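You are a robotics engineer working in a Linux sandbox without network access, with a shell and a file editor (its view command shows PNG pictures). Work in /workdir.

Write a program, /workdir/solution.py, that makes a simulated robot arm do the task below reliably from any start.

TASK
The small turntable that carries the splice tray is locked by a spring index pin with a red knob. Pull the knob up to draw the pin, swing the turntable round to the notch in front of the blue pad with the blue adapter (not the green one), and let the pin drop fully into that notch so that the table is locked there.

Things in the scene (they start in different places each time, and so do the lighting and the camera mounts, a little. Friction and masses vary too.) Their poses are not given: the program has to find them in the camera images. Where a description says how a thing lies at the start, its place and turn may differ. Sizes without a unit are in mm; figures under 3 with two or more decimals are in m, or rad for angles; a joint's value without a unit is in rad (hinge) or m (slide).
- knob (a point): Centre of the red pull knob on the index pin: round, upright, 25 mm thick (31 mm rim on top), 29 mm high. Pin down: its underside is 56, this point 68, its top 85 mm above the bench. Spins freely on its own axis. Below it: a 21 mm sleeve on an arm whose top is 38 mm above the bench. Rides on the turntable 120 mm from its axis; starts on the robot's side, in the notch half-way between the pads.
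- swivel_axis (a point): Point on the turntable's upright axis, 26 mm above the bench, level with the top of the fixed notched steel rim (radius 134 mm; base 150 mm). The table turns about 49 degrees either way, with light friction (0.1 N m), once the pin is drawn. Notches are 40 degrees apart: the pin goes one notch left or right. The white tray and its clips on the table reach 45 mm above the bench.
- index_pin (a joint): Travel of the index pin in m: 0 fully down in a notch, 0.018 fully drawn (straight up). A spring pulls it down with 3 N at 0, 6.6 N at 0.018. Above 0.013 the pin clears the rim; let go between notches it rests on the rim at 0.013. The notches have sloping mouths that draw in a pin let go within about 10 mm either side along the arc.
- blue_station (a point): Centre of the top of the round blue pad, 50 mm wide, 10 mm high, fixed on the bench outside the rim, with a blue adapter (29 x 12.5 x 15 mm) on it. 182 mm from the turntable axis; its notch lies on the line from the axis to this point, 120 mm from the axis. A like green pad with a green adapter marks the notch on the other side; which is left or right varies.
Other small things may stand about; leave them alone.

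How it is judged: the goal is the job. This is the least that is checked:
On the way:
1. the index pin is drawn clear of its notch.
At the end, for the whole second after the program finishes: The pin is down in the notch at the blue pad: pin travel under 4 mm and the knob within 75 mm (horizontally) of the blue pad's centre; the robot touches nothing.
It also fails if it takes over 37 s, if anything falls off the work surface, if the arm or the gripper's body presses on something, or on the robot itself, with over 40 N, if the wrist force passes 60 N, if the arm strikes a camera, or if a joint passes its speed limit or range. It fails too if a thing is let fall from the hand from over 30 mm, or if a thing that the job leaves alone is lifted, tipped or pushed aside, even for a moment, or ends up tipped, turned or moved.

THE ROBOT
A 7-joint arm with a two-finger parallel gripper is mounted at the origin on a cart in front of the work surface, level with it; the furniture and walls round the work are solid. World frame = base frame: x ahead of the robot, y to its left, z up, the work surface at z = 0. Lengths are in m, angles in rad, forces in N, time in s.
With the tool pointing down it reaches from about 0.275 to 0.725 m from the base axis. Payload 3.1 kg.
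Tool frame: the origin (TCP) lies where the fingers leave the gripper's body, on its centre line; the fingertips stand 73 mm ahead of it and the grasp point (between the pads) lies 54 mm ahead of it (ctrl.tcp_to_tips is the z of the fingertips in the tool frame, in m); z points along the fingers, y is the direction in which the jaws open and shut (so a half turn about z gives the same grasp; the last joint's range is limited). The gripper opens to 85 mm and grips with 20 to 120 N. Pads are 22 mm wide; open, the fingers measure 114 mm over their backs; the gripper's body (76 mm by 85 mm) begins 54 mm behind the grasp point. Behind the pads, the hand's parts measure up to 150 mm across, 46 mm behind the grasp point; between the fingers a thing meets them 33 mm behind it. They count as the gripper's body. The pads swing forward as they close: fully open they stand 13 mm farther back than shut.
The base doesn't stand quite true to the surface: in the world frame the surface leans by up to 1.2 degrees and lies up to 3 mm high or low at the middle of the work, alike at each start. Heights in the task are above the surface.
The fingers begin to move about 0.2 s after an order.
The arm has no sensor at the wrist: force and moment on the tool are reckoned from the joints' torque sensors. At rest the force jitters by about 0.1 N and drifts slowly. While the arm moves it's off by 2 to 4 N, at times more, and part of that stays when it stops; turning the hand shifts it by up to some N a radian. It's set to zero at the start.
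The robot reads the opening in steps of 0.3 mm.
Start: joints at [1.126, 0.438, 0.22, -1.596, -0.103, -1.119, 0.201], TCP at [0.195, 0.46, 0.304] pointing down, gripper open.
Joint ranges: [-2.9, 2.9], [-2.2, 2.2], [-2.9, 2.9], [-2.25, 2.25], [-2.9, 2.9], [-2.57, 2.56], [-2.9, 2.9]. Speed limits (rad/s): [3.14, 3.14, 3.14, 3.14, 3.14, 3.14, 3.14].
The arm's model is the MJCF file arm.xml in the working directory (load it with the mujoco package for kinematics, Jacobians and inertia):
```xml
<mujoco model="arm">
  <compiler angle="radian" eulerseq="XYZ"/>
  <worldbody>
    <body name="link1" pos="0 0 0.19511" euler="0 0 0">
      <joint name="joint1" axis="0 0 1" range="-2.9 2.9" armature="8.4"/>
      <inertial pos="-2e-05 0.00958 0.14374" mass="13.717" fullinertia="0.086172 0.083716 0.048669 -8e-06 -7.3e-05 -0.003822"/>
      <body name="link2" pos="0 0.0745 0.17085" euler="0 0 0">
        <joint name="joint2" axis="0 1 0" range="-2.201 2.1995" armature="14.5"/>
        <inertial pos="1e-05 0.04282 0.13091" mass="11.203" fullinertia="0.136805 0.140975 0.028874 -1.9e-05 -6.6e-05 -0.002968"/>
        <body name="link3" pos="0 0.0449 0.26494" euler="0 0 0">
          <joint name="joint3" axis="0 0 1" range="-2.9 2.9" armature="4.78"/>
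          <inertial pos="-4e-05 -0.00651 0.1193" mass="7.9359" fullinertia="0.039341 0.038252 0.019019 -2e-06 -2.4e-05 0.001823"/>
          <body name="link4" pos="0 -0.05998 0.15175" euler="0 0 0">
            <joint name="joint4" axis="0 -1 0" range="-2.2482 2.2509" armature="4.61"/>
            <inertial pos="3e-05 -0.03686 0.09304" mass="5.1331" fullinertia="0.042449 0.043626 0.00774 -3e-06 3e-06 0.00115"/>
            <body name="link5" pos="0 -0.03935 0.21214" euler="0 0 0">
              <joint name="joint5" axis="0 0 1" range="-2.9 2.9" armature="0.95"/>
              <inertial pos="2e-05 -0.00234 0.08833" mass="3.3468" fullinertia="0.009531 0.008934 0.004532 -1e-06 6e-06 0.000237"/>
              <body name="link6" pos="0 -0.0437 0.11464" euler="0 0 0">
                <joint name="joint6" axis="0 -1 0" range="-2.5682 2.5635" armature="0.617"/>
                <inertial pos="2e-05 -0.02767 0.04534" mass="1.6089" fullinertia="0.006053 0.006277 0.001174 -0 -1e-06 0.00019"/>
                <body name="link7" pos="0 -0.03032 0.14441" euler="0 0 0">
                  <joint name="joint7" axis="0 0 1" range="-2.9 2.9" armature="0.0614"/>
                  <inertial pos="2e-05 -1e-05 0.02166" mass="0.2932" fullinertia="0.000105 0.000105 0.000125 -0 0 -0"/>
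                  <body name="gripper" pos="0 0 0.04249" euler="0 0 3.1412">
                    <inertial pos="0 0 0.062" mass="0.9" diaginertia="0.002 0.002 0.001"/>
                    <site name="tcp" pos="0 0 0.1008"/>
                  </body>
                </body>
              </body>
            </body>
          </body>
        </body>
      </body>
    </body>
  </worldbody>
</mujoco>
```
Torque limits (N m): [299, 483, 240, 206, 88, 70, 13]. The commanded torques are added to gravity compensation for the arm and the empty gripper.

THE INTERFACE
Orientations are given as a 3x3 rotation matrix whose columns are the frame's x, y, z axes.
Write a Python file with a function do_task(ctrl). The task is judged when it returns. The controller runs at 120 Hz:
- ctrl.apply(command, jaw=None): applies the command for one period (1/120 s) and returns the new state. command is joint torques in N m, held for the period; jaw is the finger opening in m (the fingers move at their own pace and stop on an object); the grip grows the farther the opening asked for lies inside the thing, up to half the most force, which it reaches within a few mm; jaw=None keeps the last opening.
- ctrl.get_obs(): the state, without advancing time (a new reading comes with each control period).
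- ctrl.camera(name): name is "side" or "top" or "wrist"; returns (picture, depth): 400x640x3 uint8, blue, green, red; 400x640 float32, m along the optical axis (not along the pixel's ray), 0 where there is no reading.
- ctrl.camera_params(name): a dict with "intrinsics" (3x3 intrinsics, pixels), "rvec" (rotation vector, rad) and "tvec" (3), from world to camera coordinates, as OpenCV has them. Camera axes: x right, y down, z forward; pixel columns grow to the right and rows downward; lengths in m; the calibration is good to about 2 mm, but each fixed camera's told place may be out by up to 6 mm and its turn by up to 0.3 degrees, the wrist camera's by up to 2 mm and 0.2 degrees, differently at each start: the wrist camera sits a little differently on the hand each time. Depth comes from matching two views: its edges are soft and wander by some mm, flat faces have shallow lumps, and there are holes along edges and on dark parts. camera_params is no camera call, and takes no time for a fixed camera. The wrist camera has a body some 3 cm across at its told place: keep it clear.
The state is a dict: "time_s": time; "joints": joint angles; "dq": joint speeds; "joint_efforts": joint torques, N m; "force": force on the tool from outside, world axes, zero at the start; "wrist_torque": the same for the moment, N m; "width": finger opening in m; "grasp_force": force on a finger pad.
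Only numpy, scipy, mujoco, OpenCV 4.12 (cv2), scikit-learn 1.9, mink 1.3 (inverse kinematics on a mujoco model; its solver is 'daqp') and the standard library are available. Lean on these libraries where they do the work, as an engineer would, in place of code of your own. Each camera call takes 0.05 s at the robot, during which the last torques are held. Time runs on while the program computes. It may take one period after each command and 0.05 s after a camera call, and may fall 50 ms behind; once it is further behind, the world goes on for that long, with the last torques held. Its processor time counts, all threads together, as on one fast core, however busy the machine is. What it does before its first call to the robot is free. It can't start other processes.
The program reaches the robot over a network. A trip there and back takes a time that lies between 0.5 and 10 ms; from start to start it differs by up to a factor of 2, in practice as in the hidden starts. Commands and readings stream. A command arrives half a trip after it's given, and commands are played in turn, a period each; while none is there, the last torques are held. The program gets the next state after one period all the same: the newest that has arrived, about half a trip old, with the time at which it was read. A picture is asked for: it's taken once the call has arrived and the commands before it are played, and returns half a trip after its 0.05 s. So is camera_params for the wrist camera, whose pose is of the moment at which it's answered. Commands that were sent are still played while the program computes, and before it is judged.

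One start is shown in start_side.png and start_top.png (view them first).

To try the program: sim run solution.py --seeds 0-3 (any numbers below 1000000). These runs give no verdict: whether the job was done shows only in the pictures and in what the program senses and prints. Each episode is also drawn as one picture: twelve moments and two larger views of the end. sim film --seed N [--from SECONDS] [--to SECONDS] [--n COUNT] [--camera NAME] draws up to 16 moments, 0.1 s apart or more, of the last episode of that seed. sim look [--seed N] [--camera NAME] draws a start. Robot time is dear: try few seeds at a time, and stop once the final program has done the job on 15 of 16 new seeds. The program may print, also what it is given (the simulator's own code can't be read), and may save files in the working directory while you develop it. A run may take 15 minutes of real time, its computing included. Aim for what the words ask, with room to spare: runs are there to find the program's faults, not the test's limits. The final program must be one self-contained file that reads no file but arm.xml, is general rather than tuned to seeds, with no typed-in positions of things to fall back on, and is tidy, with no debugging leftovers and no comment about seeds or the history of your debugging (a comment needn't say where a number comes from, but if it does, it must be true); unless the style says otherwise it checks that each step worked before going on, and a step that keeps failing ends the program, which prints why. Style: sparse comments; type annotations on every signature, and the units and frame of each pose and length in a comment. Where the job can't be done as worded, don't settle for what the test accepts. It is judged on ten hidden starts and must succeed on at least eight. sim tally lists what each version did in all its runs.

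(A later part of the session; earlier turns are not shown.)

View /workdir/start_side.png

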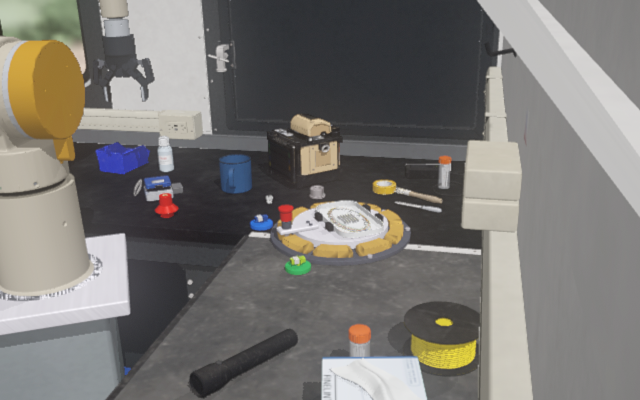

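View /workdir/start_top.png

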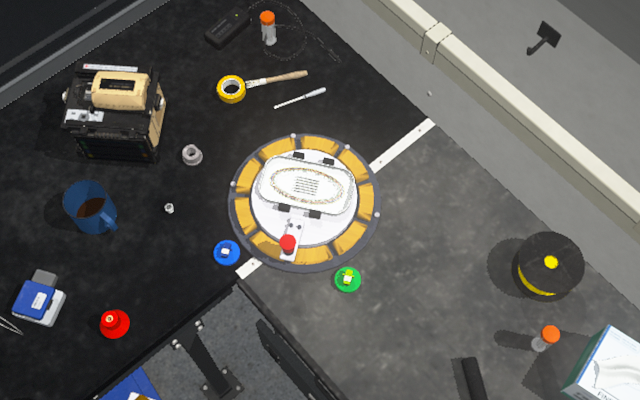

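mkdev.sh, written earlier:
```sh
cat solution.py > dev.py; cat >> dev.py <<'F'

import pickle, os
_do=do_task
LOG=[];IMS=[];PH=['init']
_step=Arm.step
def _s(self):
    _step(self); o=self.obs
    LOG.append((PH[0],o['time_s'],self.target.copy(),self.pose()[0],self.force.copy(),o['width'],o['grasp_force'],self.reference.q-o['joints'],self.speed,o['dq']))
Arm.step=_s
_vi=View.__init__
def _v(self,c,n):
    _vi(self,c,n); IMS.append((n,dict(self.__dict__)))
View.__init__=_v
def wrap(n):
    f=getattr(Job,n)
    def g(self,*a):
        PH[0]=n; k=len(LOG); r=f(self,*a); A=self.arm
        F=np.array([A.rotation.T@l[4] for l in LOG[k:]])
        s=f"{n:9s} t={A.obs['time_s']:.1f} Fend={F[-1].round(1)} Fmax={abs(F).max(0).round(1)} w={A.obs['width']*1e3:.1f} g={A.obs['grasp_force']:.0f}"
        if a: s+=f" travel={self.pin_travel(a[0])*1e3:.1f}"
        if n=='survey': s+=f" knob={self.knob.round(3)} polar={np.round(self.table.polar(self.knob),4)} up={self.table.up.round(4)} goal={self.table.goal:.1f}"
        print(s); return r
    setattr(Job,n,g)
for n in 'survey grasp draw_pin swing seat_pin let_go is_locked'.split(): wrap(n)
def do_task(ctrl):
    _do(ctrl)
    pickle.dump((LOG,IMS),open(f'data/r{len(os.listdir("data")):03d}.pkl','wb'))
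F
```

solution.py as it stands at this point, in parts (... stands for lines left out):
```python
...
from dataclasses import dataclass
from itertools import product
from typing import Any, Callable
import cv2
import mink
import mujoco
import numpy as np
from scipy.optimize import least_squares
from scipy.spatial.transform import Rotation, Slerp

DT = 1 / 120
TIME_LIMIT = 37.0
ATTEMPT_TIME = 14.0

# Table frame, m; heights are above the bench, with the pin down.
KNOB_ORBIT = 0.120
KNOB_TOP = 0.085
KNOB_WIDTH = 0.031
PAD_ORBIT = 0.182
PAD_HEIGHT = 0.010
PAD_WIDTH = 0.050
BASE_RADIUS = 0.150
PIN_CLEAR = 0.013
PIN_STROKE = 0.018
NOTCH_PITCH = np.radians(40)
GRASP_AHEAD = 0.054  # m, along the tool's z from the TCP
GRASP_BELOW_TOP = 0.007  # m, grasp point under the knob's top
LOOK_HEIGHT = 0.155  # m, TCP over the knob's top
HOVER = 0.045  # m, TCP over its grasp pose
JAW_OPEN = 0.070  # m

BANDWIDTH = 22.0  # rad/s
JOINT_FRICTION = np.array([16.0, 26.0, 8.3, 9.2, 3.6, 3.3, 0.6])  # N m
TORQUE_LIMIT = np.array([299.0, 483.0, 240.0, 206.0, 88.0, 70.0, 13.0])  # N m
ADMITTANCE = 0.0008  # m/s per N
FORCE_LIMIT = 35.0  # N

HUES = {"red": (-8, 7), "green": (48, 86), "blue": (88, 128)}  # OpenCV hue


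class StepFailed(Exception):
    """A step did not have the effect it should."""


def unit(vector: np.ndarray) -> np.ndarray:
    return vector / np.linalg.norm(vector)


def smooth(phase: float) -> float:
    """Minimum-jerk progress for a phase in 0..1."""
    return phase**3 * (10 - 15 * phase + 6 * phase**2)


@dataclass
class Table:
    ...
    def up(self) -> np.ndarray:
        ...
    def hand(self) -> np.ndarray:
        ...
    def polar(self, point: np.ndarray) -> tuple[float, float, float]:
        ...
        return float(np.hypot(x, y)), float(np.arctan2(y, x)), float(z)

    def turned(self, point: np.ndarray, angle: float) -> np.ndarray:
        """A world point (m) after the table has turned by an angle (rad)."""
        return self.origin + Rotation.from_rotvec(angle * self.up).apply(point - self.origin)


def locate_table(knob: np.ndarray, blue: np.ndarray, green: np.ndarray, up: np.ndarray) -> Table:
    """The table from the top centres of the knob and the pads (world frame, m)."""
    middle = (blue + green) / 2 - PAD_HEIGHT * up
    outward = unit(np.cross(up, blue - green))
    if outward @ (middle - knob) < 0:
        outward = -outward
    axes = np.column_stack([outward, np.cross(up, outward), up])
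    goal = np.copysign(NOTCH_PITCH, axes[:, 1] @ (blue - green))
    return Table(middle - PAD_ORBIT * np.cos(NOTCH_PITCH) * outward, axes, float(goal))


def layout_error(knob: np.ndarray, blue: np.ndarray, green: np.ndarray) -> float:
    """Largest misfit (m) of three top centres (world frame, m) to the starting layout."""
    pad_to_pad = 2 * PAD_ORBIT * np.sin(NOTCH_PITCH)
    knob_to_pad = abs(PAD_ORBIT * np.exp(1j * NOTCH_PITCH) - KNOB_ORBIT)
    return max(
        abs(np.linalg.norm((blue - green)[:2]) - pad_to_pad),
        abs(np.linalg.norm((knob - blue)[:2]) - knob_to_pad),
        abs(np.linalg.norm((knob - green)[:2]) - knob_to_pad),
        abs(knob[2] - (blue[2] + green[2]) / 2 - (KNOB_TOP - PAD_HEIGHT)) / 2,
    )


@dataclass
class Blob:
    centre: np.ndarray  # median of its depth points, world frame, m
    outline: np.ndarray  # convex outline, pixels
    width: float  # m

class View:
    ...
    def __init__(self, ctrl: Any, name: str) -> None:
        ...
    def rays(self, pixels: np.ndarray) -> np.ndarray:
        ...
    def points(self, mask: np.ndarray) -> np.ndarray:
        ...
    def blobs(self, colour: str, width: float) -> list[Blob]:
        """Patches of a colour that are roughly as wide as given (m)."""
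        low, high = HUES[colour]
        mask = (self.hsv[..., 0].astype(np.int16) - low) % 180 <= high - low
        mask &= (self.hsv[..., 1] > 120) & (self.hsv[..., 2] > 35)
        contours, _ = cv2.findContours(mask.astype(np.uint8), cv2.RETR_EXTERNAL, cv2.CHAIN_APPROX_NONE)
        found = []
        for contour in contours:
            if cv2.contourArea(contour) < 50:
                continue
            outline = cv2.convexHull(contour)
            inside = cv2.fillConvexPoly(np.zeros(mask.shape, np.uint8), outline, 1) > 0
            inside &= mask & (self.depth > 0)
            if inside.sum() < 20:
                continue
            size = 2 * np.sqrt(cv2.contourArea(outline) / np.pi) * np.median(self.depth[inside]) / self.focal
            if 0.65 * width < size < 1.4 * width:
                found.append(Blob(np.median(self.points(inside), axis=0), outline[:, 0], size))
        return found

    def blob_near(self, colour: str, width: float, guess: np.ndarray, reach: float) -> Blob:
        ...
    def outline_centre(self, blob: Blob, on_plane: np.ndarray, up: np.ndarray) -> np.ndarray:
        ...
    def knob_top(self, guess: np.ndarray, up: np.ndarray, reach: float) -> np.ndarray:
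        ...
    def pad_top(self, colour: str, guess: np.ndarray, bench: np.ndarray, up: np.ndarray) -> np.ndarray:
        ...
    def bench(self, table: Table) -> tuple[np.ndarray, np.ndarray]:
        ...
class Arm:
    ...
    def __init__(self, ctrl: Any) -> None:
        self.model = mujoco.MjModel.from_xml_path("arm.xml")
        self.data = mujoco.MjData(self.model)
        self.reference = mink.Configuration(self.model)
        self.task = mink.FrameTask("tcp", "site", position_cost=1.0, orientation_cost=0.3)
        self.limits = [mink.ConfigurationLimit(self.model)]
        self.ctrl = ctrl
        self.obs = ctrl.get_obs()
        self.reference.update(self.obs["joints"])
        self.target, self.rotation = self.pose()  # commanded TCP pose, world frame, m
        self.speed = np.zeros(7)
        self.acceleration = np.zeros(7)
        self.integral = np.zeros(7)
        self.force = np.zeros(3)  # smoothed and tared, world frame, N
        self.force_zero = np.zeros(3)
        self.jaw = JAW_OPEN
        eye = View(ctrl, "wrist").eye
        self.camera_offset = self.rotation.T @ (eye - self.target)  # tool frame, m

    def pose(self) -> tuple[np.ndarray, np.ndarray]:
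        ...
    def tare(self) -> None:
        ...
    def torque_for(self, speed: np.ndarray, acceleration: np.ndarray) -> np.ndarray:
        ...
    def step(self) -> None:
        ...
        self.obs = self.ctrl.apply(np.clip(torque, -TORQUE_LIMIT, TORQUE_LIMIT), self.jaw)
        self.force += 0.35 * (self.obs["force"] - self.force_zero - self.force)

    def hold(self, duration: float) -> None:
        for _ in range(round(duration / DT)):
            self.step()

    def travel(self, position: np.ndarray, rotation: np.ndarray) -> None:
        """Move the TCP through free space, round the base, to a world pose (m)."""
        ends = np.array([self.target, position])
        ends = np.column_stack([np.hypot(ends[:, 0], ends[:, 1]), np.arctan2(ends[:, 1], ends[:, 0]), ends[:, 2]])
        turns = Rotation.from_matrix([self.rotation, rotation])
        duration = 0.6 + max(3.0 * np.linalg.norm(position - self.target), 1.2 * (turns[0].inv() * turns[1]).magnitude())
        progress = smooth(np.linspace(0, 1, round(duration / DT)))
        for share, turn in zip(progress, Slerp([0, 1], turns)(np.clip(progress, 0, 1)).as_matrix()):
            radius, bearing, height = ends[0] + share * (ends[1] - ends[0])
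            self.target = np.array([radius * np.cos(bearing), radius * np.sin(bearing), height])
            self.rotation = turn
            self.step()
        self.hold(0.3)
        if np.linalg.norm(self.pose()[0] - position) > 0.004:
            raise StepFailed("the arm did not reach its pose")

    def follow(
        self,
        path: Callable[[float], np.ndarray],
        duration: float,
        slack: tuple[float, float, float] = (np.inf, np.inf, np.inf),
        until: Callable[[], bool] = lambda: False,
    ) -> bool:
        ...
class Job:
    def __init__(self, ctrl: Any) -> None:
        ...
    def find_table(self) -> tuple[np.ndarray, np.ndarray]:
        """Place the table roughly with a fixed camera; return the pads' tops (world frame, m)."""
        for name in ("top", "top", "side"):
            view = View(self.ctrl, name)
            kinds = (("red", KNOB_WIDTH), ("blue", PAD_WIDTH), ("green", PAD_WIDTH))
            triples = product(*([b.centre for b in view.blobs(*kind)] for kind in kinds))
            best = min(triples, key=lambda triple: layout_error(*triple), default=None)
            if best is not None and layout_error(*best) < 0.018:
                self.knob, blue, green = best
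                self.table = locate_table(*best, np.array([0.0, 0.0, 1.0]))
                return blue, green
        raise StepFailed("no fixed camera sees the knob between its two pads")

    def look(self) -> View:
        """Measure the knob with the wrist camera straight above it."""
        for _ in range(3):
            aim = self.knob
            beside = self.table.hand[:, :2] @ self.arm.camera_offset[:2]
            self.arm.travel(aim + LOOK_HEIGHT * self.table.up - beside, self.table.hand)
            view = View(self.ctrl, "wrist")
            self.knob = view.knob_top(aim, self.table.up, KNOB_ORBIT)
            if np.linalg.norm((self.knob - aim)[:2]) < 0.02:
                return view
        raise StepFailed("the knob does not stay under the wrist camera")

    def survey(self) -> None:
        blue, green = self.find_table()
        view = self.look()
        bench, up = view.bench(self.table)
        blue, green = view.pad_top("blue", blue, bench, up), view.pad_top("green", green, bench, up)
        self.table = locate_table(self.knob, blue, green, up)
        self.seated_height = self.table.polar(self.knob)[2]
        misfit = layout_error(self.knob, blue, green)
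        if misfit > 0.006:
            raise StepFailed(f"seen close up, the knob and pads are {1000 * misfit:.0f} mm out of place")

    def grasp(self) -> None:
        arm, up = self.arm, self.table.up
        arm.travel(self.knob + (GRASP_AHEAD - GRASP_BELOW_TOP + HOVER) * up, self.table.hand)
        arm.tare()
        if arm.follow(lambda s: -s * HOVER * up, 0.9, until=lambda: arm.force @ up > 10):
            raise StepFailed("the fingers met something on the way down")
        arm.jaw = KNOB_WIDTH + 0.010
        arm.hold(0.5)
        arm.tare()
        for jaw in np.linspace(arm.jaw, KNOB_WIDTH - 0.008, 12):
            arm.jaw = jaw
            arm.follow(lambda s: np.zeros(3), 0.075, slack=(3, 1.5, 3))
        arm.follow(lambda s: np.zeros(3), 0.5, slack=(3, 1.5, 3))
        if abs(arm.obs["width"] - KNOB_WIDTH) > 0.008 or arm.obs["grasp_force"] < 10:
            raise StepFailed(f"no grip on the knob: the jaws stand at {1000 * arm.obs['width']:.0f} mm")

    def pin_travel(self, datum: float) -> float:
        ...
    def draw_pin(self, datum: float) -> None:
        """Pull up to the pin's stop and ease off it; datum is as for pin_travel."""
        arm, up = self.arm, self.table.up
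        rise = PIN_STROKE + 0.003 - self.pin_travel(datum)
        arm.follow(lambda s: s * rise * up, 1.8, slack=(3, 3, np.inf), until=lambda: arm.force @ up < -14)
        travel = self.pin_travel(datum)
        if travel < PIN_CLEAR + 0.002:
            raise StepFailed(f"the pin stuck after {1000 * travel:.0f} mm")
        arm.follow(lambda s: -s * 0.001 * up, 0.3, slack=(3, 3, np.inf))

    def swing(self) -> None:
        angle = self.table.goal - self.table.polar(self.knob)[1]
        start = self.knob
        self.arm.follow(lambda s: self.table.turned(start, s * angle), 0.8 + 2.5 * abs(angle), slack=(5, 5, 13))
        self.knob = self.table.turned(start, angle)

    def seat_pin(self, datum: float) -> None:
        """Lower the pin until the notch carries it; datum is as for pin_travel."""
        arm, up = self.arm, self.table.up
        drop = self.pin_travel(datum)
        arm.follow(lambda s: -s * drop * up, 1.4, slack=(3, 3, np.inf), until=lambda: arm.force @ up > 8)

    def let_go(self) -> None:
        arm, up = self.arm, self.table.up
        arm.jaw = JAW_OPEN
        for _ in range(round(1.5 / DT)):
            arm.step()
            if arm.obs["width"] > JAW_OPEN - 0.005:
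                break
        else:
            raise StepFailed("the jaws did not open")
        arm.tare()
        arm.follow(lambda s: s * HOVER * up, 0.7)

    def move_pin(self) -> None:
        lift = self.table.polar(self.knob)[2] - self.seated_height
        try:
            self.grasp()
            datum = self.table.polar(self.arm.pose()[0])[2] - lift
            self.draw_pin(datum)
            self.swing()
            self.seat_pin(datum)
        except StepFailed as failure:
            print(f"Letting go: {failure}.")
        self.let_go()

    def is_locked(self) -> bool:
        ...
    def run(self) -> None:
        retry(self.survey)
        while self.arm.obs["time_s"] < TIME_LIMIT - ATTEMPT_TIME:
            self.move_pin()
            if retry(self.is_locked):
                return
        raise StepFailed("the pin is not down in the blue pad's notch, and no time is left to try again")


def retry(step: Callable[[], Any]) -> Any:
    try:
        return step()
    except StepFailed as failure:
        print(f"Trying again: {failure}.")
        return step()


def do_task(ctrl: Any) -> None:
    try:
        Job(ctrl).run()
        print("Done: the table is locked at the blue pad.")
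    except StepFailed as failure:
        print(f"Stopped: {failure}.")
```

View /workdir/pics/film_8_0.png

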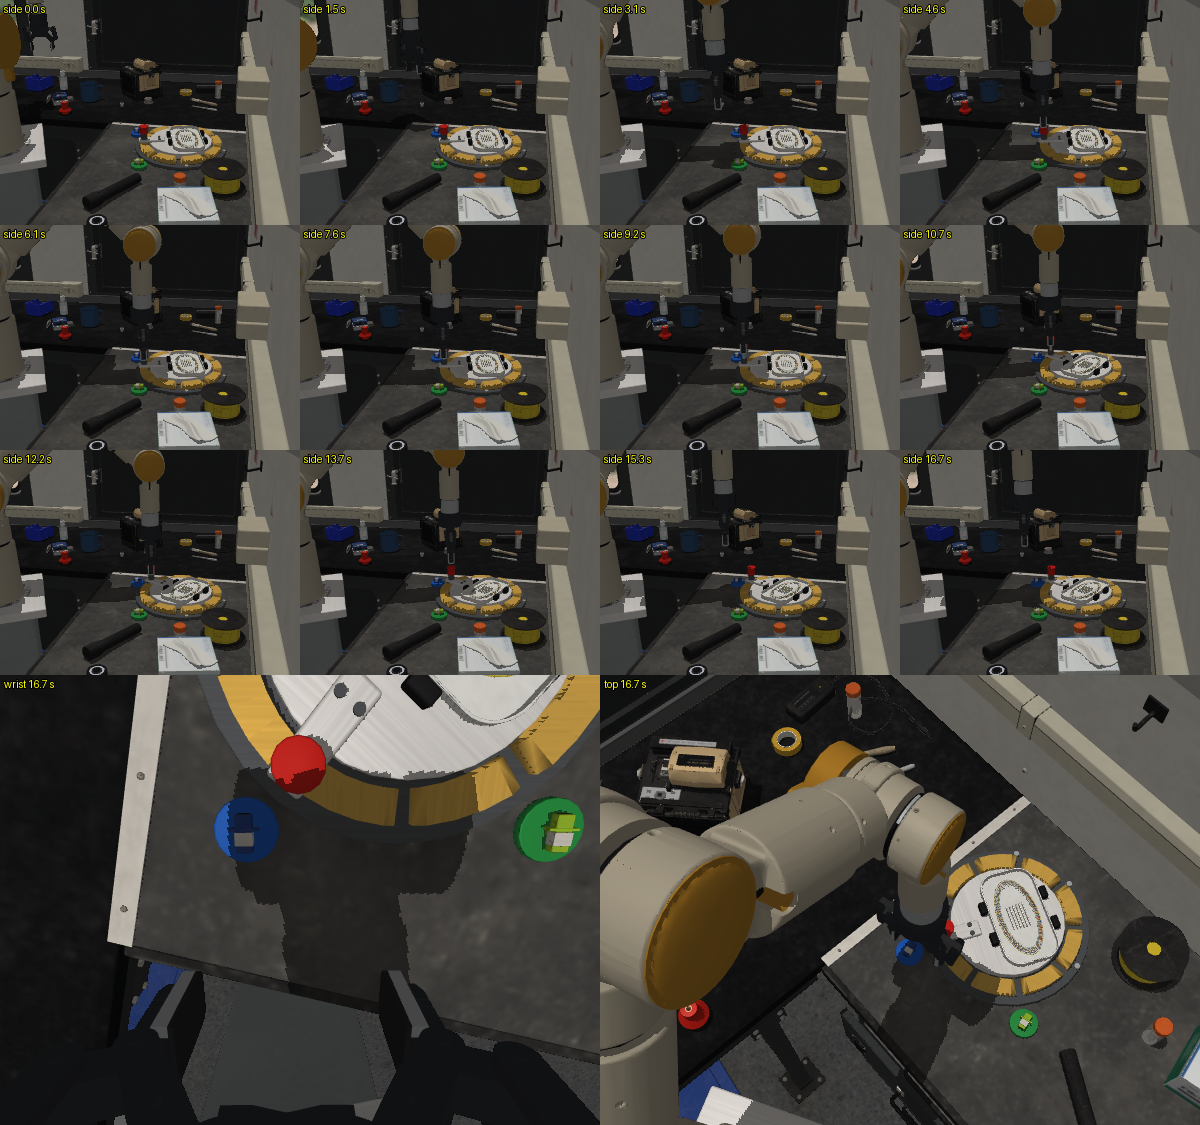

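```bash
cd /workdir; python - <<'E'
s=open('solution.py').read()
def rep(a,b):
    global s
    assert s.count(a)==1,a
    s=s.replace(a,b)
rep("ATTEMPT_TIME = 14.0","ATTEMPT_TIME = 15.0")
rep('''    def travel(self''','''    def rest(self) -> None:
        """Leave the arm to gravity compensation and joint friction, so that it cannot creep."""
        for _ in range(4):
            self.obs = self.ctrl.apply(np.zeros(7), self.jaw)

    def travel(self''')
rep('''            view = View(self.ctrl, "wrist")
            self.knob''','''            self.arm.rest()
            view = View(self.ctrl, "wrist")
            self.knob''')
rep('''    def survey(self) -> None:
        blue, green = self.find_table()
''','''    def survey(self, blue: np.ndarray, green: np.ndarray) -> None:
        """Place the table closely, given the rough tops of the pads (world frame, m)."""
''')
rep('''        self.table = locate_table(self.knob, blue, green, up)
        self.seated_height = self.table.polar(self.knob)[2]
        misfit''','''        misfit''')
rep('''mm out of place")
''','''mm out of place")
        self.table = locate_table(self.knob, blue, green, up)
        self.seated_height = self.table.polar(self.knob)[2]
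''')
rep('''        retry(self.survey)
''','''        blue, green = self.find_table()
        retry(lambda: self.survey(blue, green))
''')
rep('''        if abs(arm.obs["width"] - KNOB_WIDTH) > 0.008 or arm.obs["grasp_force"] < 10:
            raise StepFailed(f"no grip on the knob: the jaws stand at {1000 * arm.obs['width']:.0f} mm")
''','''        self.check_grip()

    def check_grip(self) -> None:
        width = self.arm.obs["width"]
        if abs(width - KNOB_WIDTH) > 0.010 or self.arm.obs["grasp_force"] < 10:
            raise StepFailed(f"no grip on the knob, the jaws stand at {1000 * width:.0f} mm")
''')
rep('''PIN_STROKE + 0.003 - self.pin_travel(datum)
        arm.follow(lambda s: s * rise * up, 1.8, slack=(3, 3, np.inf), until=lambda: arm.force @ up < -14)
''','''PIN_STROKE + 0.004 - self.pin_travel(datum)
        if not arm.follow(lambda s: s * rise * up, 2.0, slack=(3, 3, np.inf), until=lambda: arm.force @ up < -14):
            raise StepFailed("the pin's stop was not felt")
''')
a=s.index("    def swing(");b=s.index("    def seat_pin")
s=s[:a]+'''    def swing(self) -> None:
        """Carry the knob round the axis; it spins freely, so the hand need not turn."""
        arm, table, start = self.arm, self.table, self.knob
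        angle = table.goal - table.polar(start)[1]
        to_knob = start - arm.pose()[0]
        arm.follow(lambda s: table.turned(start, s * angle), 0.8 + 2.5 * abs(angle), slack=(5, 5, 13))
        self.check_grip()
        miss = abs(table.polar(arm.pose()[0] + to_knob)[1] - table.goal) * KNOB_ORBIT
        if miss > 0.007:
            raise StepFailed(f"the swing ended {1000 * miss:.0f} mm from the notch")

'''+s[b:]
rep('''until=lambda: arm.force @ up > 8)
''','''until=lambda: arm.force @ up > 8)
        travel = self.pin_travel(datum)
        if travel > 0.003:
            raise StepFailed(f"the pin stopped {1000 * travel:.0f} mm above its seat")
''')
rep('''            print(f"Letting go: {failure}.")
        self.let_go()
''','''            print(f"Letting go: {failure}.")
        self.let_go()
        self.knob = self.arm.pose()[0] - (GRASP_AHEAD - GRASP_BELOW_TOP + HOVER) * self.table.up
''')
rep('''    def move_pin(self) -> None:
''','''    def move_pin(self) -> None:
        """One attempt, which ends with the hand clear of the knob even if a step fails."""
''')
a=s.index("def do_task")
s=s[:a]+'''def do_task(ctrl: Any) -> None:
    job = Job(ctrl)
    try:
        job.run()
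        print("Done: the table is locked at the blue pad.")
    except StepFailed as failure:
        print(f"Stopped: {failure}.")
    job.arm.rest()
'''
rep("    width: float  # m\n","")
rep("outline[:, 0], size))","outline[:, 0]))")
open('solution.py','w').write(s)
E
sed -i "s/if a: s+=/if len(a)==1: s+=/" mkdev.sh; sh mkdev.sh; sim run dev.py --seeds 1-5
```

```text
seed 1: ran (16.02 s)
  peaks (forces smoothed over 0.04 s; joint_speed as a share of its limit): {'wrist_N': 15.43, 'joint_speed': 0.21}
  printed:
    survey    t=2.5 Fend=[-3.8 -1.4 -0.1] Fmax=[4.7 3.9 1.9] w=69.9 g=0 knob=[0.488 0.01  0.086] polar=[ 0.1198 -0.0028  0.0841] up=[ 0.0182 -0.0045  0.9998] goal=0.7
    grasp     t=6.6 Fend=[-1.8  0.6 -6.1] Fmax=[6.5 2.  6.3] w=27.9 g=59
    draw_pin  t=8.3 Fend=[ 3.4 -0.   9.1] Fmax=[ 5.1  3.6 16.9] w=27.9 g=61 travel=18.3
    swing     t=10.8 Fend=[-4.9  4.1  6.8] Fmax=[5.  4.2 9.4] w=27.9 g=61
    seat_pin  t=12.2 Fend=[-0.7  4.   2.8] Fmax=[4.9 4.5 6.8] w=27.9 g=62 travel=0.3
    let_go    t=13.4 Fend=[-0.1 -0.9  1.2] Fmax=[2.6 4.  2.9] w=69.9 g=0
    Pin travel -0.1 mm, 0.2 mm along the arc from the blue pad's notch.
    is_locked t=14.6 Fend=[ 0.3 -2.1  1.8] Fmax=[1.9 2.3 3.9] w=69.9 g=0
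    Done: the table is locked at the blue pad.
seed 2: ran (16.34 s)
  peaks (forces smoothed over 0.04 s; joint_speed as a share of its limit): {'wrist_N': 12.88, 'joint_speed': 0.26}
  printed:
    survey    t=2.9 Fend=[-1.4  0.7 -0.5] Fmax=[2.3 2.1 2. ] w=69.9 g=0 knob=[ 0.506 -0.127  0.085] polar=[1.199e-01 1.000e-04 8.390e-02] up=[ 0.0185 -0.0024  0.9998] goal=0.7
    grasp     t=6.9 Fend=[-1.  -0.3 -5.7] Fmax=[2.6 3.  6.1] w=27.9 g=59
    draw_pin  t=8.6 Fend=[ 1.7  0.1 14.6] Fmax=[ 1.7  1.2 17.7] w=27.9 g=61 travel=18.4
    swing     t=11.2 Fend=[ 1.3 -1.7 11.2] Fmax=[ 4.2  3.2 14.6] w=27.9 g=61
    seat_pin  t=12.6 Fend=[ 3.5 -3.2  5.5] Fmax=[ 4.1  3.3 11.1] w=27.9 g=61 travel=0.3
    let_go    t=13.7 Fend=[-1.1 -1.5  1.5] Fmax=[3.5 3.2 5.6] w=69.9 g=0
    Pin travel -0.2 mm, 1.1 mm along the arc from the blue pad's notch.
    is_locked t=15.0 Fend=[-0.4 -2.7  1. ] Fmax=[1.4 3.2 3. ] w=69.9 g=0
    Done: the table is locked at the blue pad.
seed 3: ran (16.63 s)
  peaks (forces smoothed over 0.04 s; joint_speed as a share of its limit): {'wrist_N': 14.4, 'joint_speed': 0.32}
  printed:
    survey    t=3.2 Fend=[-0.3  1.5  2.8] Fmax=[2.3 2.7 3.7] w=69.9 g=0 knob=[ 0.416 -0.223  0.088] polar=[0.12   0.0008 0.0836] up=[ 0.0186 -0.0049  0.9998] goal=0.7
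    grasp     t=7.2 Fend=[ 0.  -0.3 -2.4] Fmax=[3.6 2.7 7.3] w=27.9 g=59
    draw_pin  t=8.9 Fend=[ 0.7  0.1 13.4] Fmax=[ 1.8  1.5 19.1] w=27.9 g=61 travel=18.3
    swing     t=11.4 Fend=[-2.1 -0.3  7.9] Fmax=[ 2.9  2.2 13.8] w=27.9 g=61
    seat_pin  t=12.8 Fend=[ 0.6 -1.3  3.8] Fmax=[2.2 1.6 8. ] w=27.9 g=62 travel=0.3
    let_go    t=14.0 Fend=[ 0.4 -0.4  0.1] Fmax=[1.7 1.5 3.9] w=69.9 g=0
    Pin travel -0.1 mm, 0.5 mm along the arc from the blue pad's notch.
    is_locked t=15.2 Fend=[-0.7 -0.1  1.1] Fmax=[2.6 1.9 1.5] w=69.9 g=0
    Done: the table is locked at the blue pad.
seed 4: ran (15.99 s)
  peaks (forces smoothed over 0.04 s; joint_speed as a share of its limit): {'wrist_N': 14.86, 'joint_speed': 0.19}
  printed:
    survey    t=2.6 Fend=[ 0.6 -4.8  0. ] Fmax=[2.3 5.3 1.9] w=69.9 g=0 knob=[0.448 0.027 0.086] polar=[ 0.1201 -0.0008  0.0833] up=[ 0.0189 -0.0045  0.9998] goal=-0.7
    grasp     t=6.6 Fend=[-1.1 -0.2 -4.6] Fmax=[3.  5.1 6.8] w=27.9 g=59
    draw_pin  t=8.2 Fend=[ 4.  -2.2 11.3] Fmax=[ 4.4  2.3 20.8] w=27.9 g=61 travel=18.2
    swing     t=10.8 Fend=[-4.6 -0.6  8. ] Fmax=[ 4.6  2.6 11.3] w=27.9 g=61
    seat_pin  t=12.2 Fend=[-1.7 -1.4  3.5] Fmax=[4.6 1.4 8.1] w=27.9 g=62 travel=0.3
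    let_go    t=13.4 Fend=[-0.2 -0.4  0.5] Fmax=[1.9 2.5 3.6] w=69.9 g=0
    Pin travel 0.1 mm, -0.1 mm along the arc from the blue pad's notch.
    is_locked t=14.6 Fend=[1.2 0.6 1.4] Fmax=[1.8 1.4 2.5] w=69.9 g=0
    Done: the table is locked at the blue pad.
seed 5: ran (16.18 s, 0.05 s of it while the program computed)
  peaks (forces smoothed over 0.04 s; joint_speed as a share of its limit): {'wrist_N': 13.37, 'joint_speed': 0.16}
  printed:
    survey    t=2.7 Fend=[ 2.2 -0.1  0.6] Fmax=[3.6 2.4 1.6] w=69.9 g=0 knob=[0.488 0.074 0.086] polar=[0.12   0.0006 0.0837] up=[ 0.0179 -0.003   0.9998] goal=0.7
    grasp     t=6.8 Fend=[-0.3  0.3 -0.8] Fmax=[3.2 2.2 8.1] w=27.9 g=59
    draw_pin  t=8.4 Fend=[ 2.8 -1.1 12.6] Fmax=[ 3.1  1.4 18.2] w=27.9 g=61 travel=18.2
    swing     t=10.9 Fend=[ 2.4 -5.3  9.7] Fmax=[ 5.1  6.3 12.8] w=27.9 g=61
    seat_pin  t=12.3 Fend=[-2.1  0.1  5.4] Fmax=[5.6 5.5 9.6] w=27.9 g=61 travel=0.2
    let_go    t=13.5 Fend=[1.  1.4 3.2] Fmax=[2.3 1.6 5.6] w=69.9 g=0
    Pin travel -0.2 mm, 0.2 mm along the arc from the blue pad's notch.
    is_locked t=14.8 Fend=[ 1.  -0.1  2. ] Fmax=[3.2 1.8 4. ] w=69.9 g=0
    Done: the table is locked at the blue pad.
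seed 1 drawn, picture: /workdir/pics/film_13_1.png
seed 2 drawn, picture: /workdir/pics/film_13_2.png
seed 3 drawn, picture: /workdir/pics/film_13_3.png
seed 4 drawn, picture: /workdir/pics/film_13_4.png
seed 5 drawn, picture: /workdir/pics/film_13_5.png
5 run
```

```bash
cd /workdir; cat > m.py <<'E'
import pickle,glob,numpy as np,cv2,sys
import solution as S
ims=[]
for f in sorted(glob.glob('data/r*'))[int(sys.argv[1]):]:
    L,I=pickle.load(open(f,'rb'))
    D=[l for l in L if l[0]=='draw_pin'];z0=D[0][3][2]
    s=f"{f} pull before stop {max(-l[4][2] for l in D if l[3][2]-z0<.0165):.1f}"
    for n,d in I[1:3]:
        v=S.View.__new__(S.View);v.__dict__=d
        B=[v.blobs(*k) for k in (('red',.031),('blue',.05),('green',.05))]
        T=sorted(S.product(*B),key=lambda t:S.layout_error(*[b.centre for b in t]))
        s+=f" | {n} {[round(S.layout_error(*[b.centre for b in t])*1e3) for t in T[:2]]}"
        for b,w in zip(T[0],(.031,.05,.05)):
            m=cv2.fillConvexPoly(np.zeros((400,640),'u1'),b.outline,1)>0
            s+=f" {np.median(v.hsv[m],0).astype(int)}x{2*np.sqrt(m.sum()/np.pi)*np.median(v.depth[m])/v.focal/w:.2f}"
    print(s)
E
python m.py 0
cp dev.py fa.py; cat >> fa.py <<'E'
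_sw=Job.swing; N=[0]
def sw(self):
    N[0]+=1; g=self.table.goal
    if N[0]==1: self.table.goal=g*.6
    try: _sw(self)
    finally: self.table.goal=g
Job.swing=sw
E
cp dev.py fb.py; cat >> fb.py <<'E'
_g=Job.grasp
def g(self):
    self.knob=self.knob+self.table.axes@[.004,.004,0]; _g(self)
Job.grasp=g
E
sim run fa.py --seeds 6; sim run fb.py --seeds 7
```

```text
data/r007.pkl pull before stop 9.1 | top [6, 253] [  2 251 244]x1.04 [107 220 230]x1.01 [ 69 216 189]x1.01 | wrist [11] [  1 228 123]x1.00 [108 211 224]x1.03 [ 69 214 104]x1.02
data/r008.pkl pull before stop 7.7 | top [4, 299] [  2 255 253]x1.05 [106 216 243]x1.02 [ 69 235 211]x1.04 | wrist [10] [  3 190 254]x1.01 [108 175 247]x1.01 [ 67 202 219]x1.03
data/r009.pkl pull before stop 10.0 | top [8, 330] [  2 250 245]x1.04 [108 212 231]x1.01 [ 68 199 214]x1.00 | wrist [11] [  1 230 234]x1.00 [109 214 121]x1.03 [ 68 157 226]x1.02
data/r010.pkl pull before stop 11.2 | top [6, 172] [  2 251 251]x1.04 [106 223 242]x1.04 [ 70 223 227]x1.00 | wrist [13, 217] [  1 202 251]x1.00 [107 217 239]x1.03 [ 69 194 225]x1.01
data/r011.pkl pull before stop 9.0 | top [5, 225] [  2 237 242]x1.04 [108 203 225]x1.02 [ 70 207 222]x1.01 | wrist [12] [  1 222 138]x1.01 [107 197 243]x1.02 [ 68 205 115]x1.02
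data/r012.pkl pull before stop 11.1 | top [8, 138] [  2 255 251]x1.05 [106 211 249]x0.99 [ 70 235 228]x1.03 | wrist [11, 120] [  2 218 243]x1.00 [107 203 244]x1.02 [ 69 213 137]x1.03
seed 6: ran (25.7 s)
  peaks (forces smoothed over 0.04 s; joint_speed as a share of its limit): {'wrist_N': 14.6, 'joint_speed': 0.3}
  printed:
    survey    t=3.0 Fend=[1.6 1.2 0.3] Fmax=[2.7 2.6 2.6] w=69.9 g=0 knob=[ 0.441 -0.166  0.088] polar=[ 0.1201 -0.0004  0.0833] up=[ 0.0185 -0.0052  0.9998] goal=0.7
    grasp     t=7.0 Fend=[-0.3 -0.5 -5.5] Fmax=[1.7 3.5 6.1] w=27.9 g=59
    draw_pin  t=8.7 Fend=[ 2.2 -1.3 12.7] Fmax=[ 2.3  1.3 18.5] w=27.9 g=61 travel=18.4
    swing     t=10.6 Fend=[ 1.9 -2.7  7. ] Fmax=[ 2.6  3.7 12.8] w=27.9 g=61
    Letting go: the pin stopped 13 mm above its seat.
    let_go    t=12.3 Fend=[-1.3  0.8  2.1] Fmax=[ 3.6  2.5 10.4] w=69.9 g=0
    Pin travel 13.1 mm, -32.3 mm along the arc from the blue pad's notch.
    is_locked t=13.6 Fend=[1.6 0.4 3.1] Fmax=[2.3 2.  3.1] w=69.9 g=0
    grasp     t=17.6 Fend=[ 1.5 -0.7 -5.9] Fmax=[2.3 1.4 6.9] w=27.9 g=59
    draw_pin  t=19.0 Fend=[ 0.8  0.4 14.3] Fmax=[ 3.1  0.7 15. ] w=27.9 g=60 travel=18.5
    swing     t=20.5 Fend=[-0.6 -2.3  7.2] Fmax=[ 1.7  2.7 14.3] w=27.9 g=61
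    seat_pin  t=21.9 Fend=[ 3.2 -3.6  1.2] Fmax=[3.3 3.9 7.2] w=27.9 g=61 travel=0.4
    let_go    t=23.1 Fend=[-0.7 -0.6  2. ] Fmax=[3.2 3.6 4.6] w=69.9 g=0
    Pin travel 0.1 mm, 0.9 mm along the arc from the blue pad's notch.
    is_locked t=24.3 Fend=[0.6 0.7 3.4] Fmax=[0.9 1.  3.6] w=69.9 g=0
    Done: the table is locked at the blue pad.
seed 6 drawn, picture: /workdir/pics/film_14_6.png
1 run
seed 7: ran (16.22 s)
  peaks (forces smoothed over 0.04 s; joint_speed as a share of its limit): {'wrist_N': 17.95, 'joint_speed': 0.17}
  printed:
    survey    t=3.3 Fend=[-0.9 -0.3 -0.7] Fmax=[3.3 2.8 1.6] w=69.9 g=0 knob=[ 0.543 -0.037  0.085] polar=[0.12   0.001  0.0838] up=[ 0.0205 -0.0045  0.9998] goal=-0.7
    grasp     t=7.3 Fend=[ 3.5 -1.4  3.7] Fmax=[ 3.6 11.  11.1] w=27.9 g=59
    draw_pin  t=9.0 Fend=[ 3.7 -0.4 11.7] Fmax=[ 4.6  1.4 16.9] w=27.9 g=61 travel=18.1
    swing     t=11.6 Fend=[8.  6.3 9.4] Fmax=[ 9.   7.8 11.9] w=27.9 g=61
    Letting go: the pin stopped 8 mm above its seat.
    let_go    t=13.6 Fend=[ 0.2  0.9 -0. ] Fmax=[ 8.   7.1 11.9] w=69.9 g=0
    Pin travel 0.3 mm, 0.2 mm along the arc from the blue pad's notch.
    is_locked t=14.8 Fend=[0.3 3.7 1.2] Fmax=[1.8 3.8 2.3] w=69.9 g=0
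    Done: the table is locked at the blue pad.
seed 7 drawn, picture: /workdir/pics/film_15_7.png
1 run
```

```bash
cd /workdir; python - <<'E'
s=open('solution.py').read()
def rep(a,b):
    global s
    assert s.count(a)==1,a
    s=s.replace(a,b)
rep("def locate_table(knob: np.ndarray, blue","def locate_table(blue")
rep('"""The table from the top centres of the knob and the pads (world frame, m)."""','"""The table from the top centres of the pads (world frame, m), which lie on the robot\'s side."""')
rep("if outward @ (middle - knob) < 0:","if outward @ middle > 0:")
rep("locate_table(*best, np","locate_table(blue, green, np")
rep("< 0.018:","< 0.025:")
rep("""        misfit = layout_error(self.knob, blue, green)
""","""        table = locate_table(blue, green, up)
        radius, _, height = table.polar(self.knob)
        misfit = max(layout_error(self.knob, blue, green), abs(radius - KNOB_ORBIT))
""")
rep("""        self.table = locate_table(self.knob, blue, green, up)
        self.seated_height = self.table.polar(self.knob)[2]
""","""        self.table, self.seated_height = table, height
""")
rep("> 120)","> 100)")
rep("up < -14","up < -16")
rep("ADMITTANCE = 0.0008  # m/s per N\n","ADMITTANCE = 0.0008  # m/s per N\n")
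rep("def smooth(phase: float) -> float:","def smooth(phase: float | np.ndarray) -> float | np.ndarray:")
rep("self.jaw = JAW_OPEN\n        eye","self.jaw = JAW_OPEN  # m\n        eye")
rep('''    def grasp(self) -> None:
''','''    def grasp(self) -> None:
        """Close on the knob slowly, letting it centre the hand."""
''')
open('solution.py','w').write(s)
E
python m.py 0 | cut -c1-220; sim run solution.py --seeds 100-107
```

```text
data/r007.pkl pull before stop 9.1 | top [7, 255] [  2 251 244]x1.04 [107 220 230]x1.01 [ 69 216 189]x1.02 | wrist [11] [  1 228 123]x1.00 [108 211 224]x1.03 [ 69 214 103]x1.02
data/r008.pkl pull before stop 7.7 | top [5, 299] [  2 255 253]x1.06 [106 216 243]x1.02 [ 69 234 210]x1.05 | wrist [11] [  3 190 254]x1.01 [108 174 247]x1.03 [ 67 202 219]x1.03
data/r009.pkl pull before stop 10.0 | top [8, 333] [  2 248 244]x1.05 [108 212 230]x1.02 [ 68 199 213]x1.01 | wrist [11] [  1 230 234]x1.00 [109 214 121]x1.03 [ 68 157 226]x1.02
data/r010.pkl pull before stop 11.2 | top [6, 172] [  2 250 251]x1.05 [106 223 241]x1.05 [ 70 223 227]x1.00 | wrist [13, 217] [  1 202 251]x1.00 [107 217 239]x1.03 [ 69 194 225]x1.01
data/r011.pkl pull before stop 9.0 | top [5, 228] [  2 237 242]x1.04 [108 203 225]x1.03 [ 69 207 222]x1.01 | wrist [12] [  1 222 138]x1.01 [107 196 243]x1.02 [ 68 205 115]x1.03
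data/r012.pkl pull before stop 11.1 | top [8, 139] [  2 255 251]x1.06 [106 211 248]x1.00 [ 70 235 228]x1.03 | wrist [11, 120] [  2 218 243]x1.00 [107 203 244]x1.03 [ 69 213 137]x1.03
data/r013.pkl pull before stop 9.0 | top [9, 348] [  2 186 246]x1.04 [109 181 240]x1.01 [ 69 185 225]x1.01 | wrist [12] [  2 220 242]x1.00 [108 218 232]x1.02 [ 70 214 201]x1.02
data/r014.pkl pull before stop 9.1 | top [8, 327] [  2 247 253]x1.05 [108 224 237]x1.04 [ 71 220 233]x1.00 | wrist [10] [  2 226 249]x1.00 [108 217 243]x1.03 [ 70 214 221]x1.03
seed 100: ran (16.61 s)
  peaks (forces smoothed over 0.04 s; joint_speed as a share of its limit): {'wrist_N': 15.24, 'joint_speed': 0.17}
  printed:
    Pin travel -0.1 mm, 0.8 mm along the arc from the blue pad's notch.
    Done: the table is locked at the blue pad.
seed 101: ran (16.35 s)
  peaks (forces smoothed over 0.04 s; joint_speed as a share of its limit): {'wrist_N': 13.85, 'joint_speed': 0.28}
  printed:
    Pin travel 0.1 mm, 0.2 mm along the arc from the blue pad's notch.
    Done: the table is locked at the blue pad.
seed 102: ran (16.62 s)
  peaks (forces smoothed over 0.04 s; joint_speed as a share of its limit): {'wrist_N': 15.81, 'joint_speed': 0.2}
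  printed:
    Pin travel -0.3 mm, 0.2 mm along the arc from the blue pad's notch.
    Done: the table is locked at the blue pad.
seed 103: ran (16.44 s)
  peaks (forces smoothed over 0.04 s; joint_speed as a share of its limit): {'wrist_N': 16.54, 'joint_speed': 0.28}
  printed:
    Pin travel -0.1 mm, 0.8 mm along the arc from the blue pad's notch.
    Done: the table is locked at the blue pad.
seed 104: ran (16.52 s, 0.12 s of it while the program computed)
  peaks (forces smoothed over 0.04 s; joint_speed as a share of its limit): {'wrist_N': 14.93, 'joint_speed': 0.22}
  printed:
    Pin travel 0.2 mm, -0.6 mm along the arc from the blue pad's notch.
    Done: the table is locked at the blue pad.
seed 105: ran (16.0 s, 0.14 s of it while the program computed)
  peaks (forces smoothed over 0.04 s; joint_speed as a share of its limit): {'wrist_N': 18.4, 'joint_speed': 0.16}
  printed:
    Pin travel 0.1 mm, 0.5 mm along the arc from the blue pad's notch.
    Done: the table is locked at the blue pad.
seed 106: ran (16.47 s, 0.08 s of it while the program computed)
  peaks (forces smoothed over 0.04 s; joint_speed as a share of its limit): {'wrist_N': 16.12, 'joint_speed': 0.27}
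  printed:
    Pin travel -0.2 mm, 0.1 mm along the arc from the blue pad's notch.
    Done: the table is locked at the blue pad.
seed 107: ran (16.35 s)
  peaks (forces smoothed over 0.04 s; joint_speed as a share of its limit): {'wrist_N': 16.68, 'joint_speed': 0.26}
  printed:
    Pin travel -0.1 mm, 0.1 mm along the arc from the blue pad's notch.
    Done: the table is locked at the blue pad.
seed 100 drawn, picture: /workdir/pics/film_23_100.png
seed 101 drawn, picture: /workdir/pics/film_23_101.png
seed 102 drawn, picture: /workdir/pics/film_23_102.png
seed 103 drawn, picture: /workdir/pics/film_23_103.png
seed 104 drawn, picture: /workdir/pics/film_23_104.png
seed 105 drawn, picture: /workdir/pics/film_23_105.png
seed 106 drawn, picture: /workdir/pics/film_23_106.png
seed 107 drawn, picture: /workdir/pics/film_23_107.png
8 run
```

```bash
cd /workdir; sim run solution.py --seeds 108-115 | grep -v drawn; sim tally; python - <<'E'
import cv2,glob,numpy as np
t=[]
for s in range(100,116):
    im=cv2.imread(glob.glob(f'pics/film_*_{s}.png')[0])[675:]
    t.append(cv2.resize(im,(640,240),interpolation=cv2.INTER_AREA))
t+= [np.zeros_like(t[0])]*2
cv2.imwrite('a.png',np.vstack([np.hstack(t[i:i+3]) for i in range(0,18,3)]))
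E
```

View /workdir/a.png

```text
seed 108: ran (16.37 s)
  peaks (forces smoothed over 0.04 s; joint_speed as a share of its limit): {'wrist_N': 16.64, 'joint_speed': 0.19}
  printed:
    Pin travel 0.0 mm, 0.7 mm along the arc from the blue pad's notch.
    Done: the table is locked at the blue pad.
seed 109: ran (15.87 s)
  peaks (forces smoothed over 0.04 s; joint_speed as a share of its limit): {'wrist_N': 17.52, 'joint_speed': 0.21}
  printed:
    Pin travel -0.2 mm, 1.1 mm along the arc from the blue pad's notch.
    Done: the table is locked at the blue pad.
seed 110: ran (16.31 s)
  peaks (forces smoothed over 0.04 s; joint_speed as a share of its limit): {'wrist_N': 15.6, 'joint_speed': 0.27}
  printed:
    Pin travel 0.1 mm, -0.1 mm along the arc from the blue pad's notch.
    Done: the table is locked at the blue pad.
seed 111: ran (16.67 s)
  peaks (forces smoothed over 0.04 s; joint_speed as a share of its limit): {'wrist_N': 15.05, 'joint_speed': 0.32}
  printed:
    Pin travel -0.0 mm, 0.6 mm along the arc from the blue pad's notch.
    Done: the table is locked at the blue pad.
seed 112: ran (16.05 s)
  peaks (forces smoothed over 0.04 s; joint_speed as a share of its limit): {'wrist_N': 16.82, 'joint_speed': 0.19}
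  printed:
    Pin travel -0.0 mm, 0.9 mm along the arc from the blue pad's notch.
    Done: the table is locked at the blue pad.
seed 113: ran (16.6 s)
  peaks (forces smoothed over 0.04 s; joint_speed as a share of its limit): {'wrist_N': 14.45, 'joint_speed': 0.3}
  printed:
    Pin travel -0.3 mm, 0.4 mm along the arc from the blue pad's notch.
    Done: the table is locked at the blue pad.
seed 114: ran (16.25 s)
  peaks (forces smoothed over 0.04 s; joint_speed as a share of its limit): {'wrist_N': 16.66, 'joint_speed': 0.26}
  printed:
    Pin travel -0.1 mm, 0.4 mm along the arc from the blue pad's notch.
    Done: the table is locked at the blue pad.
seed 115: ran (16.37 s)
  peaks (forces smoothed over 0.04 s; joint_speed as a share of its limit): {'wrist_N': 16.02, 'joint_speed': 0.28}
  printed:
    Pin travel 0.0 mm, 0.6 mm along the arc from the blue pad's notch.
    Done: the table is locked at the blue pad.
8 run
version 1, grab.py: 6 runs, on seeds 0-5; peak wrist force 1 N, highest fall 0 mm, largest shift of a thing to be left alone 0 mm
version 2, t1.py: 1 runs, on seeds 0; peak wrist force 1 N, highest fall 0 mm, largest shift of a thing to be left alone 0 mm
version 3, dev.py: 1 runs, on seeds 0; peak wrist force 14 N, highest fall 0 mm, largest shift of a thing to be left alone 0 mm
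version 4, dev.py: 5 runs, on seeds 1-5; peak wrist force 15 N, highest fall 0 mm, largest shift of a thing to be left alone 0 mm
version 5, fa.py: 1 runs, on seeds 6; peak wrist force 15 N, highest fall 0 mm, largest shift of a thing to be left alone 0 mm
version 6, fb.py: 1 runs, on seeds 7; peak wrist force 18 N, highest fall 0 mm, largest shift of a thing to be left alone 0 mm
version 7, solution.py as it stands: 16 runs, on seeds 100-115; peak wrist force 18 N, highest fall 0 mm, largest shift of a thing to be left alone 0 mm
```

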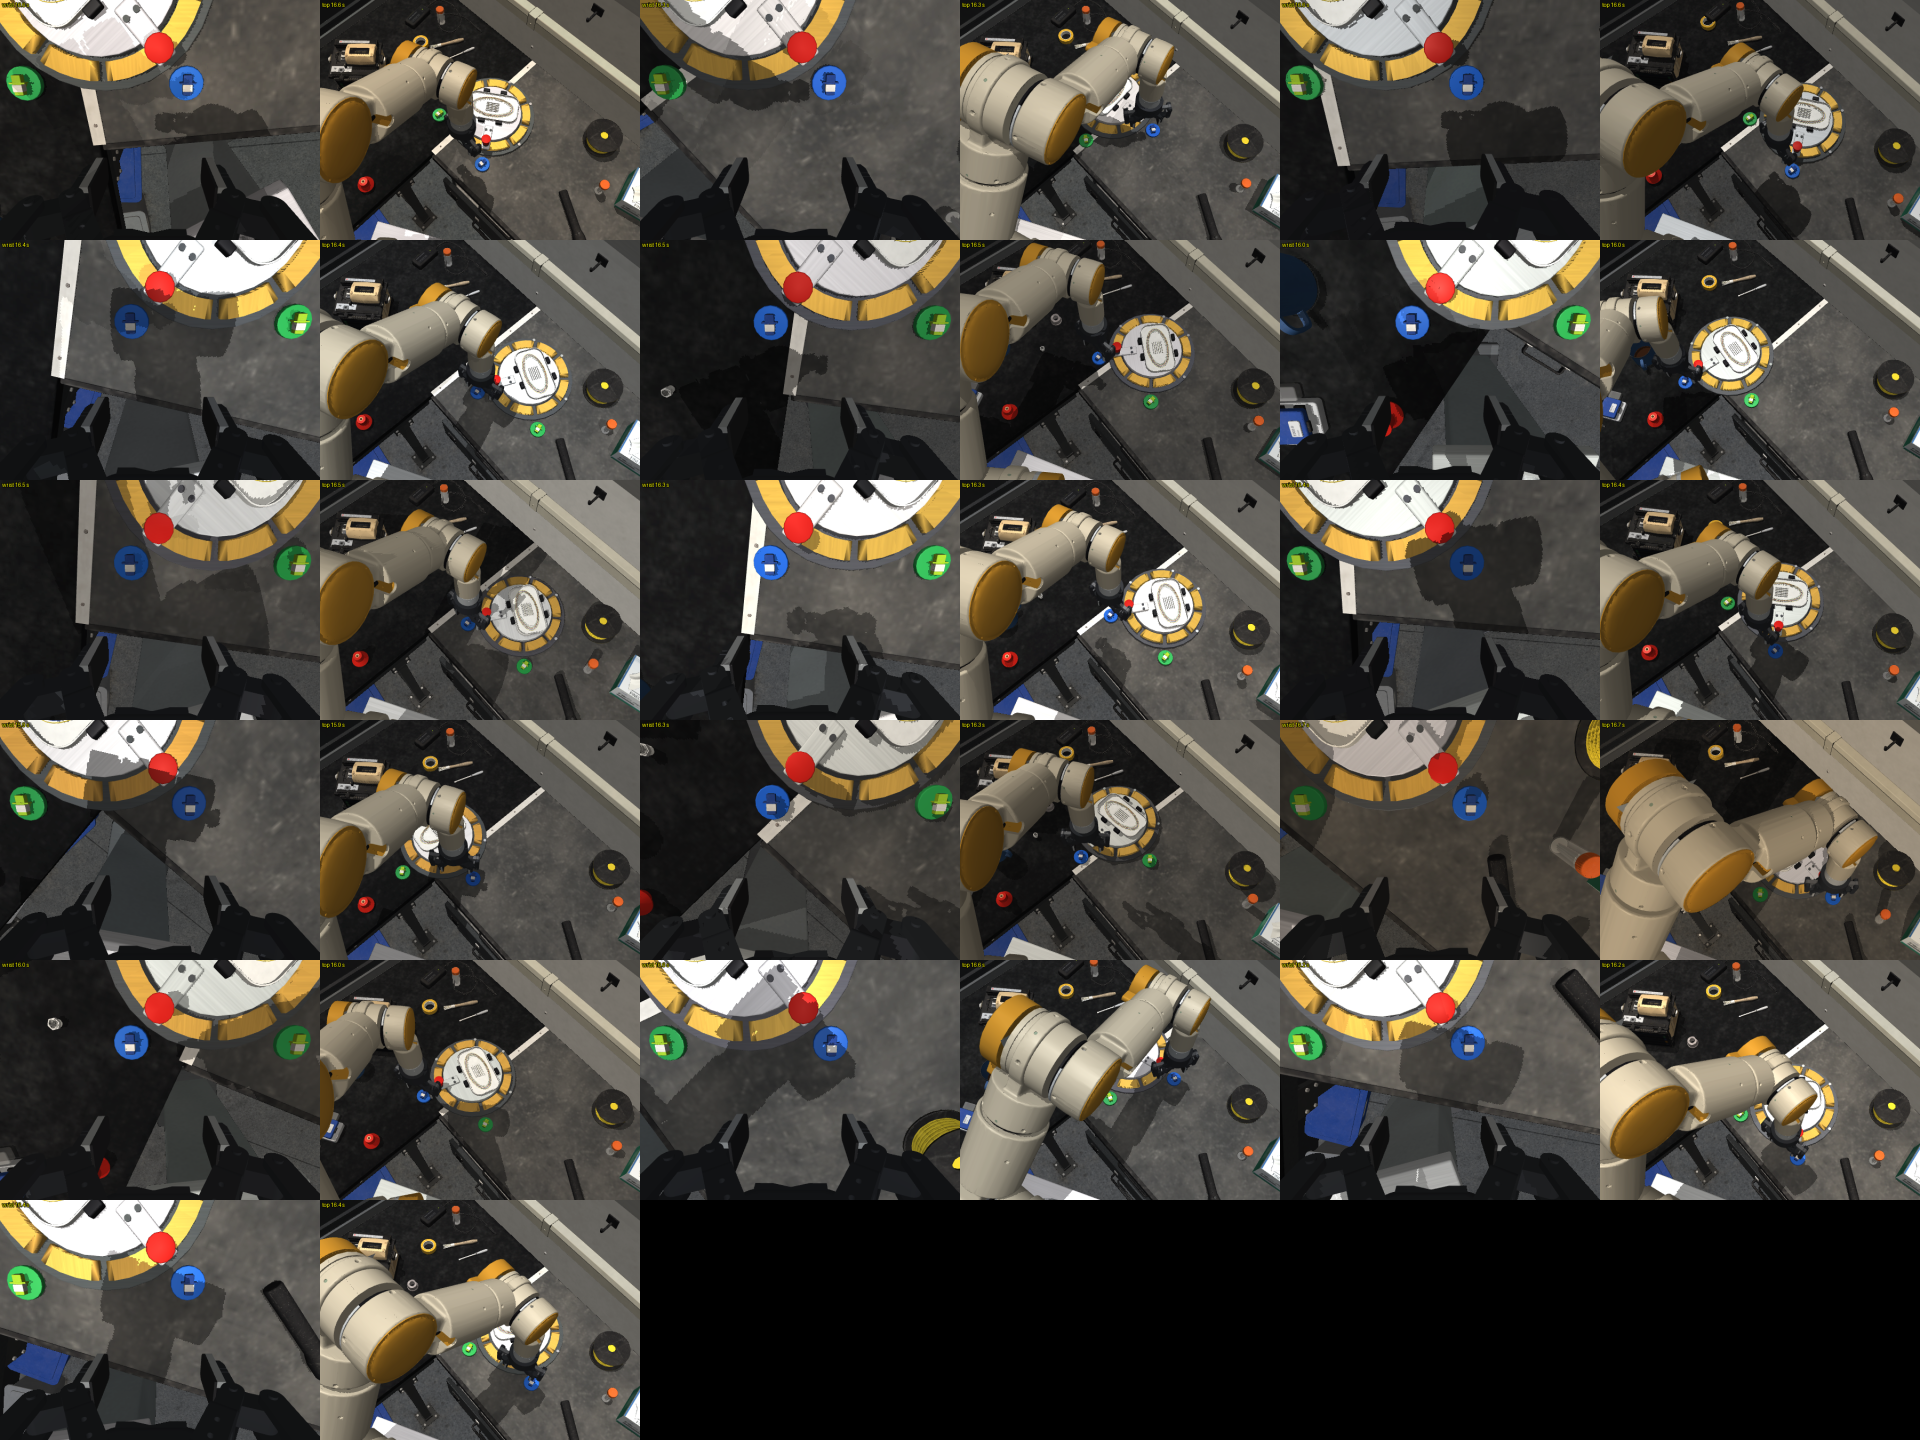

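```bash
cd /workdir; rm -rf data __pycache__ a.png b.png dev.py fa.py fb.py grab.py m.py mkdev.sh p.py t1.py tgt.pkl tl.py v.py v2.py; ls; grep -n -i -E "seed|debug|pickle|open\(" solution.py; sim tally | tail -1
```

```text
arm.xml
pics
solution.py
start_side.png
start_top.png
version 7, solution.py as it stands: 16 runs, on seeds 100-115; peak wrist force 18 N, highest fall 0 mm, largest shift of a thing to be left alone 0 mm
```

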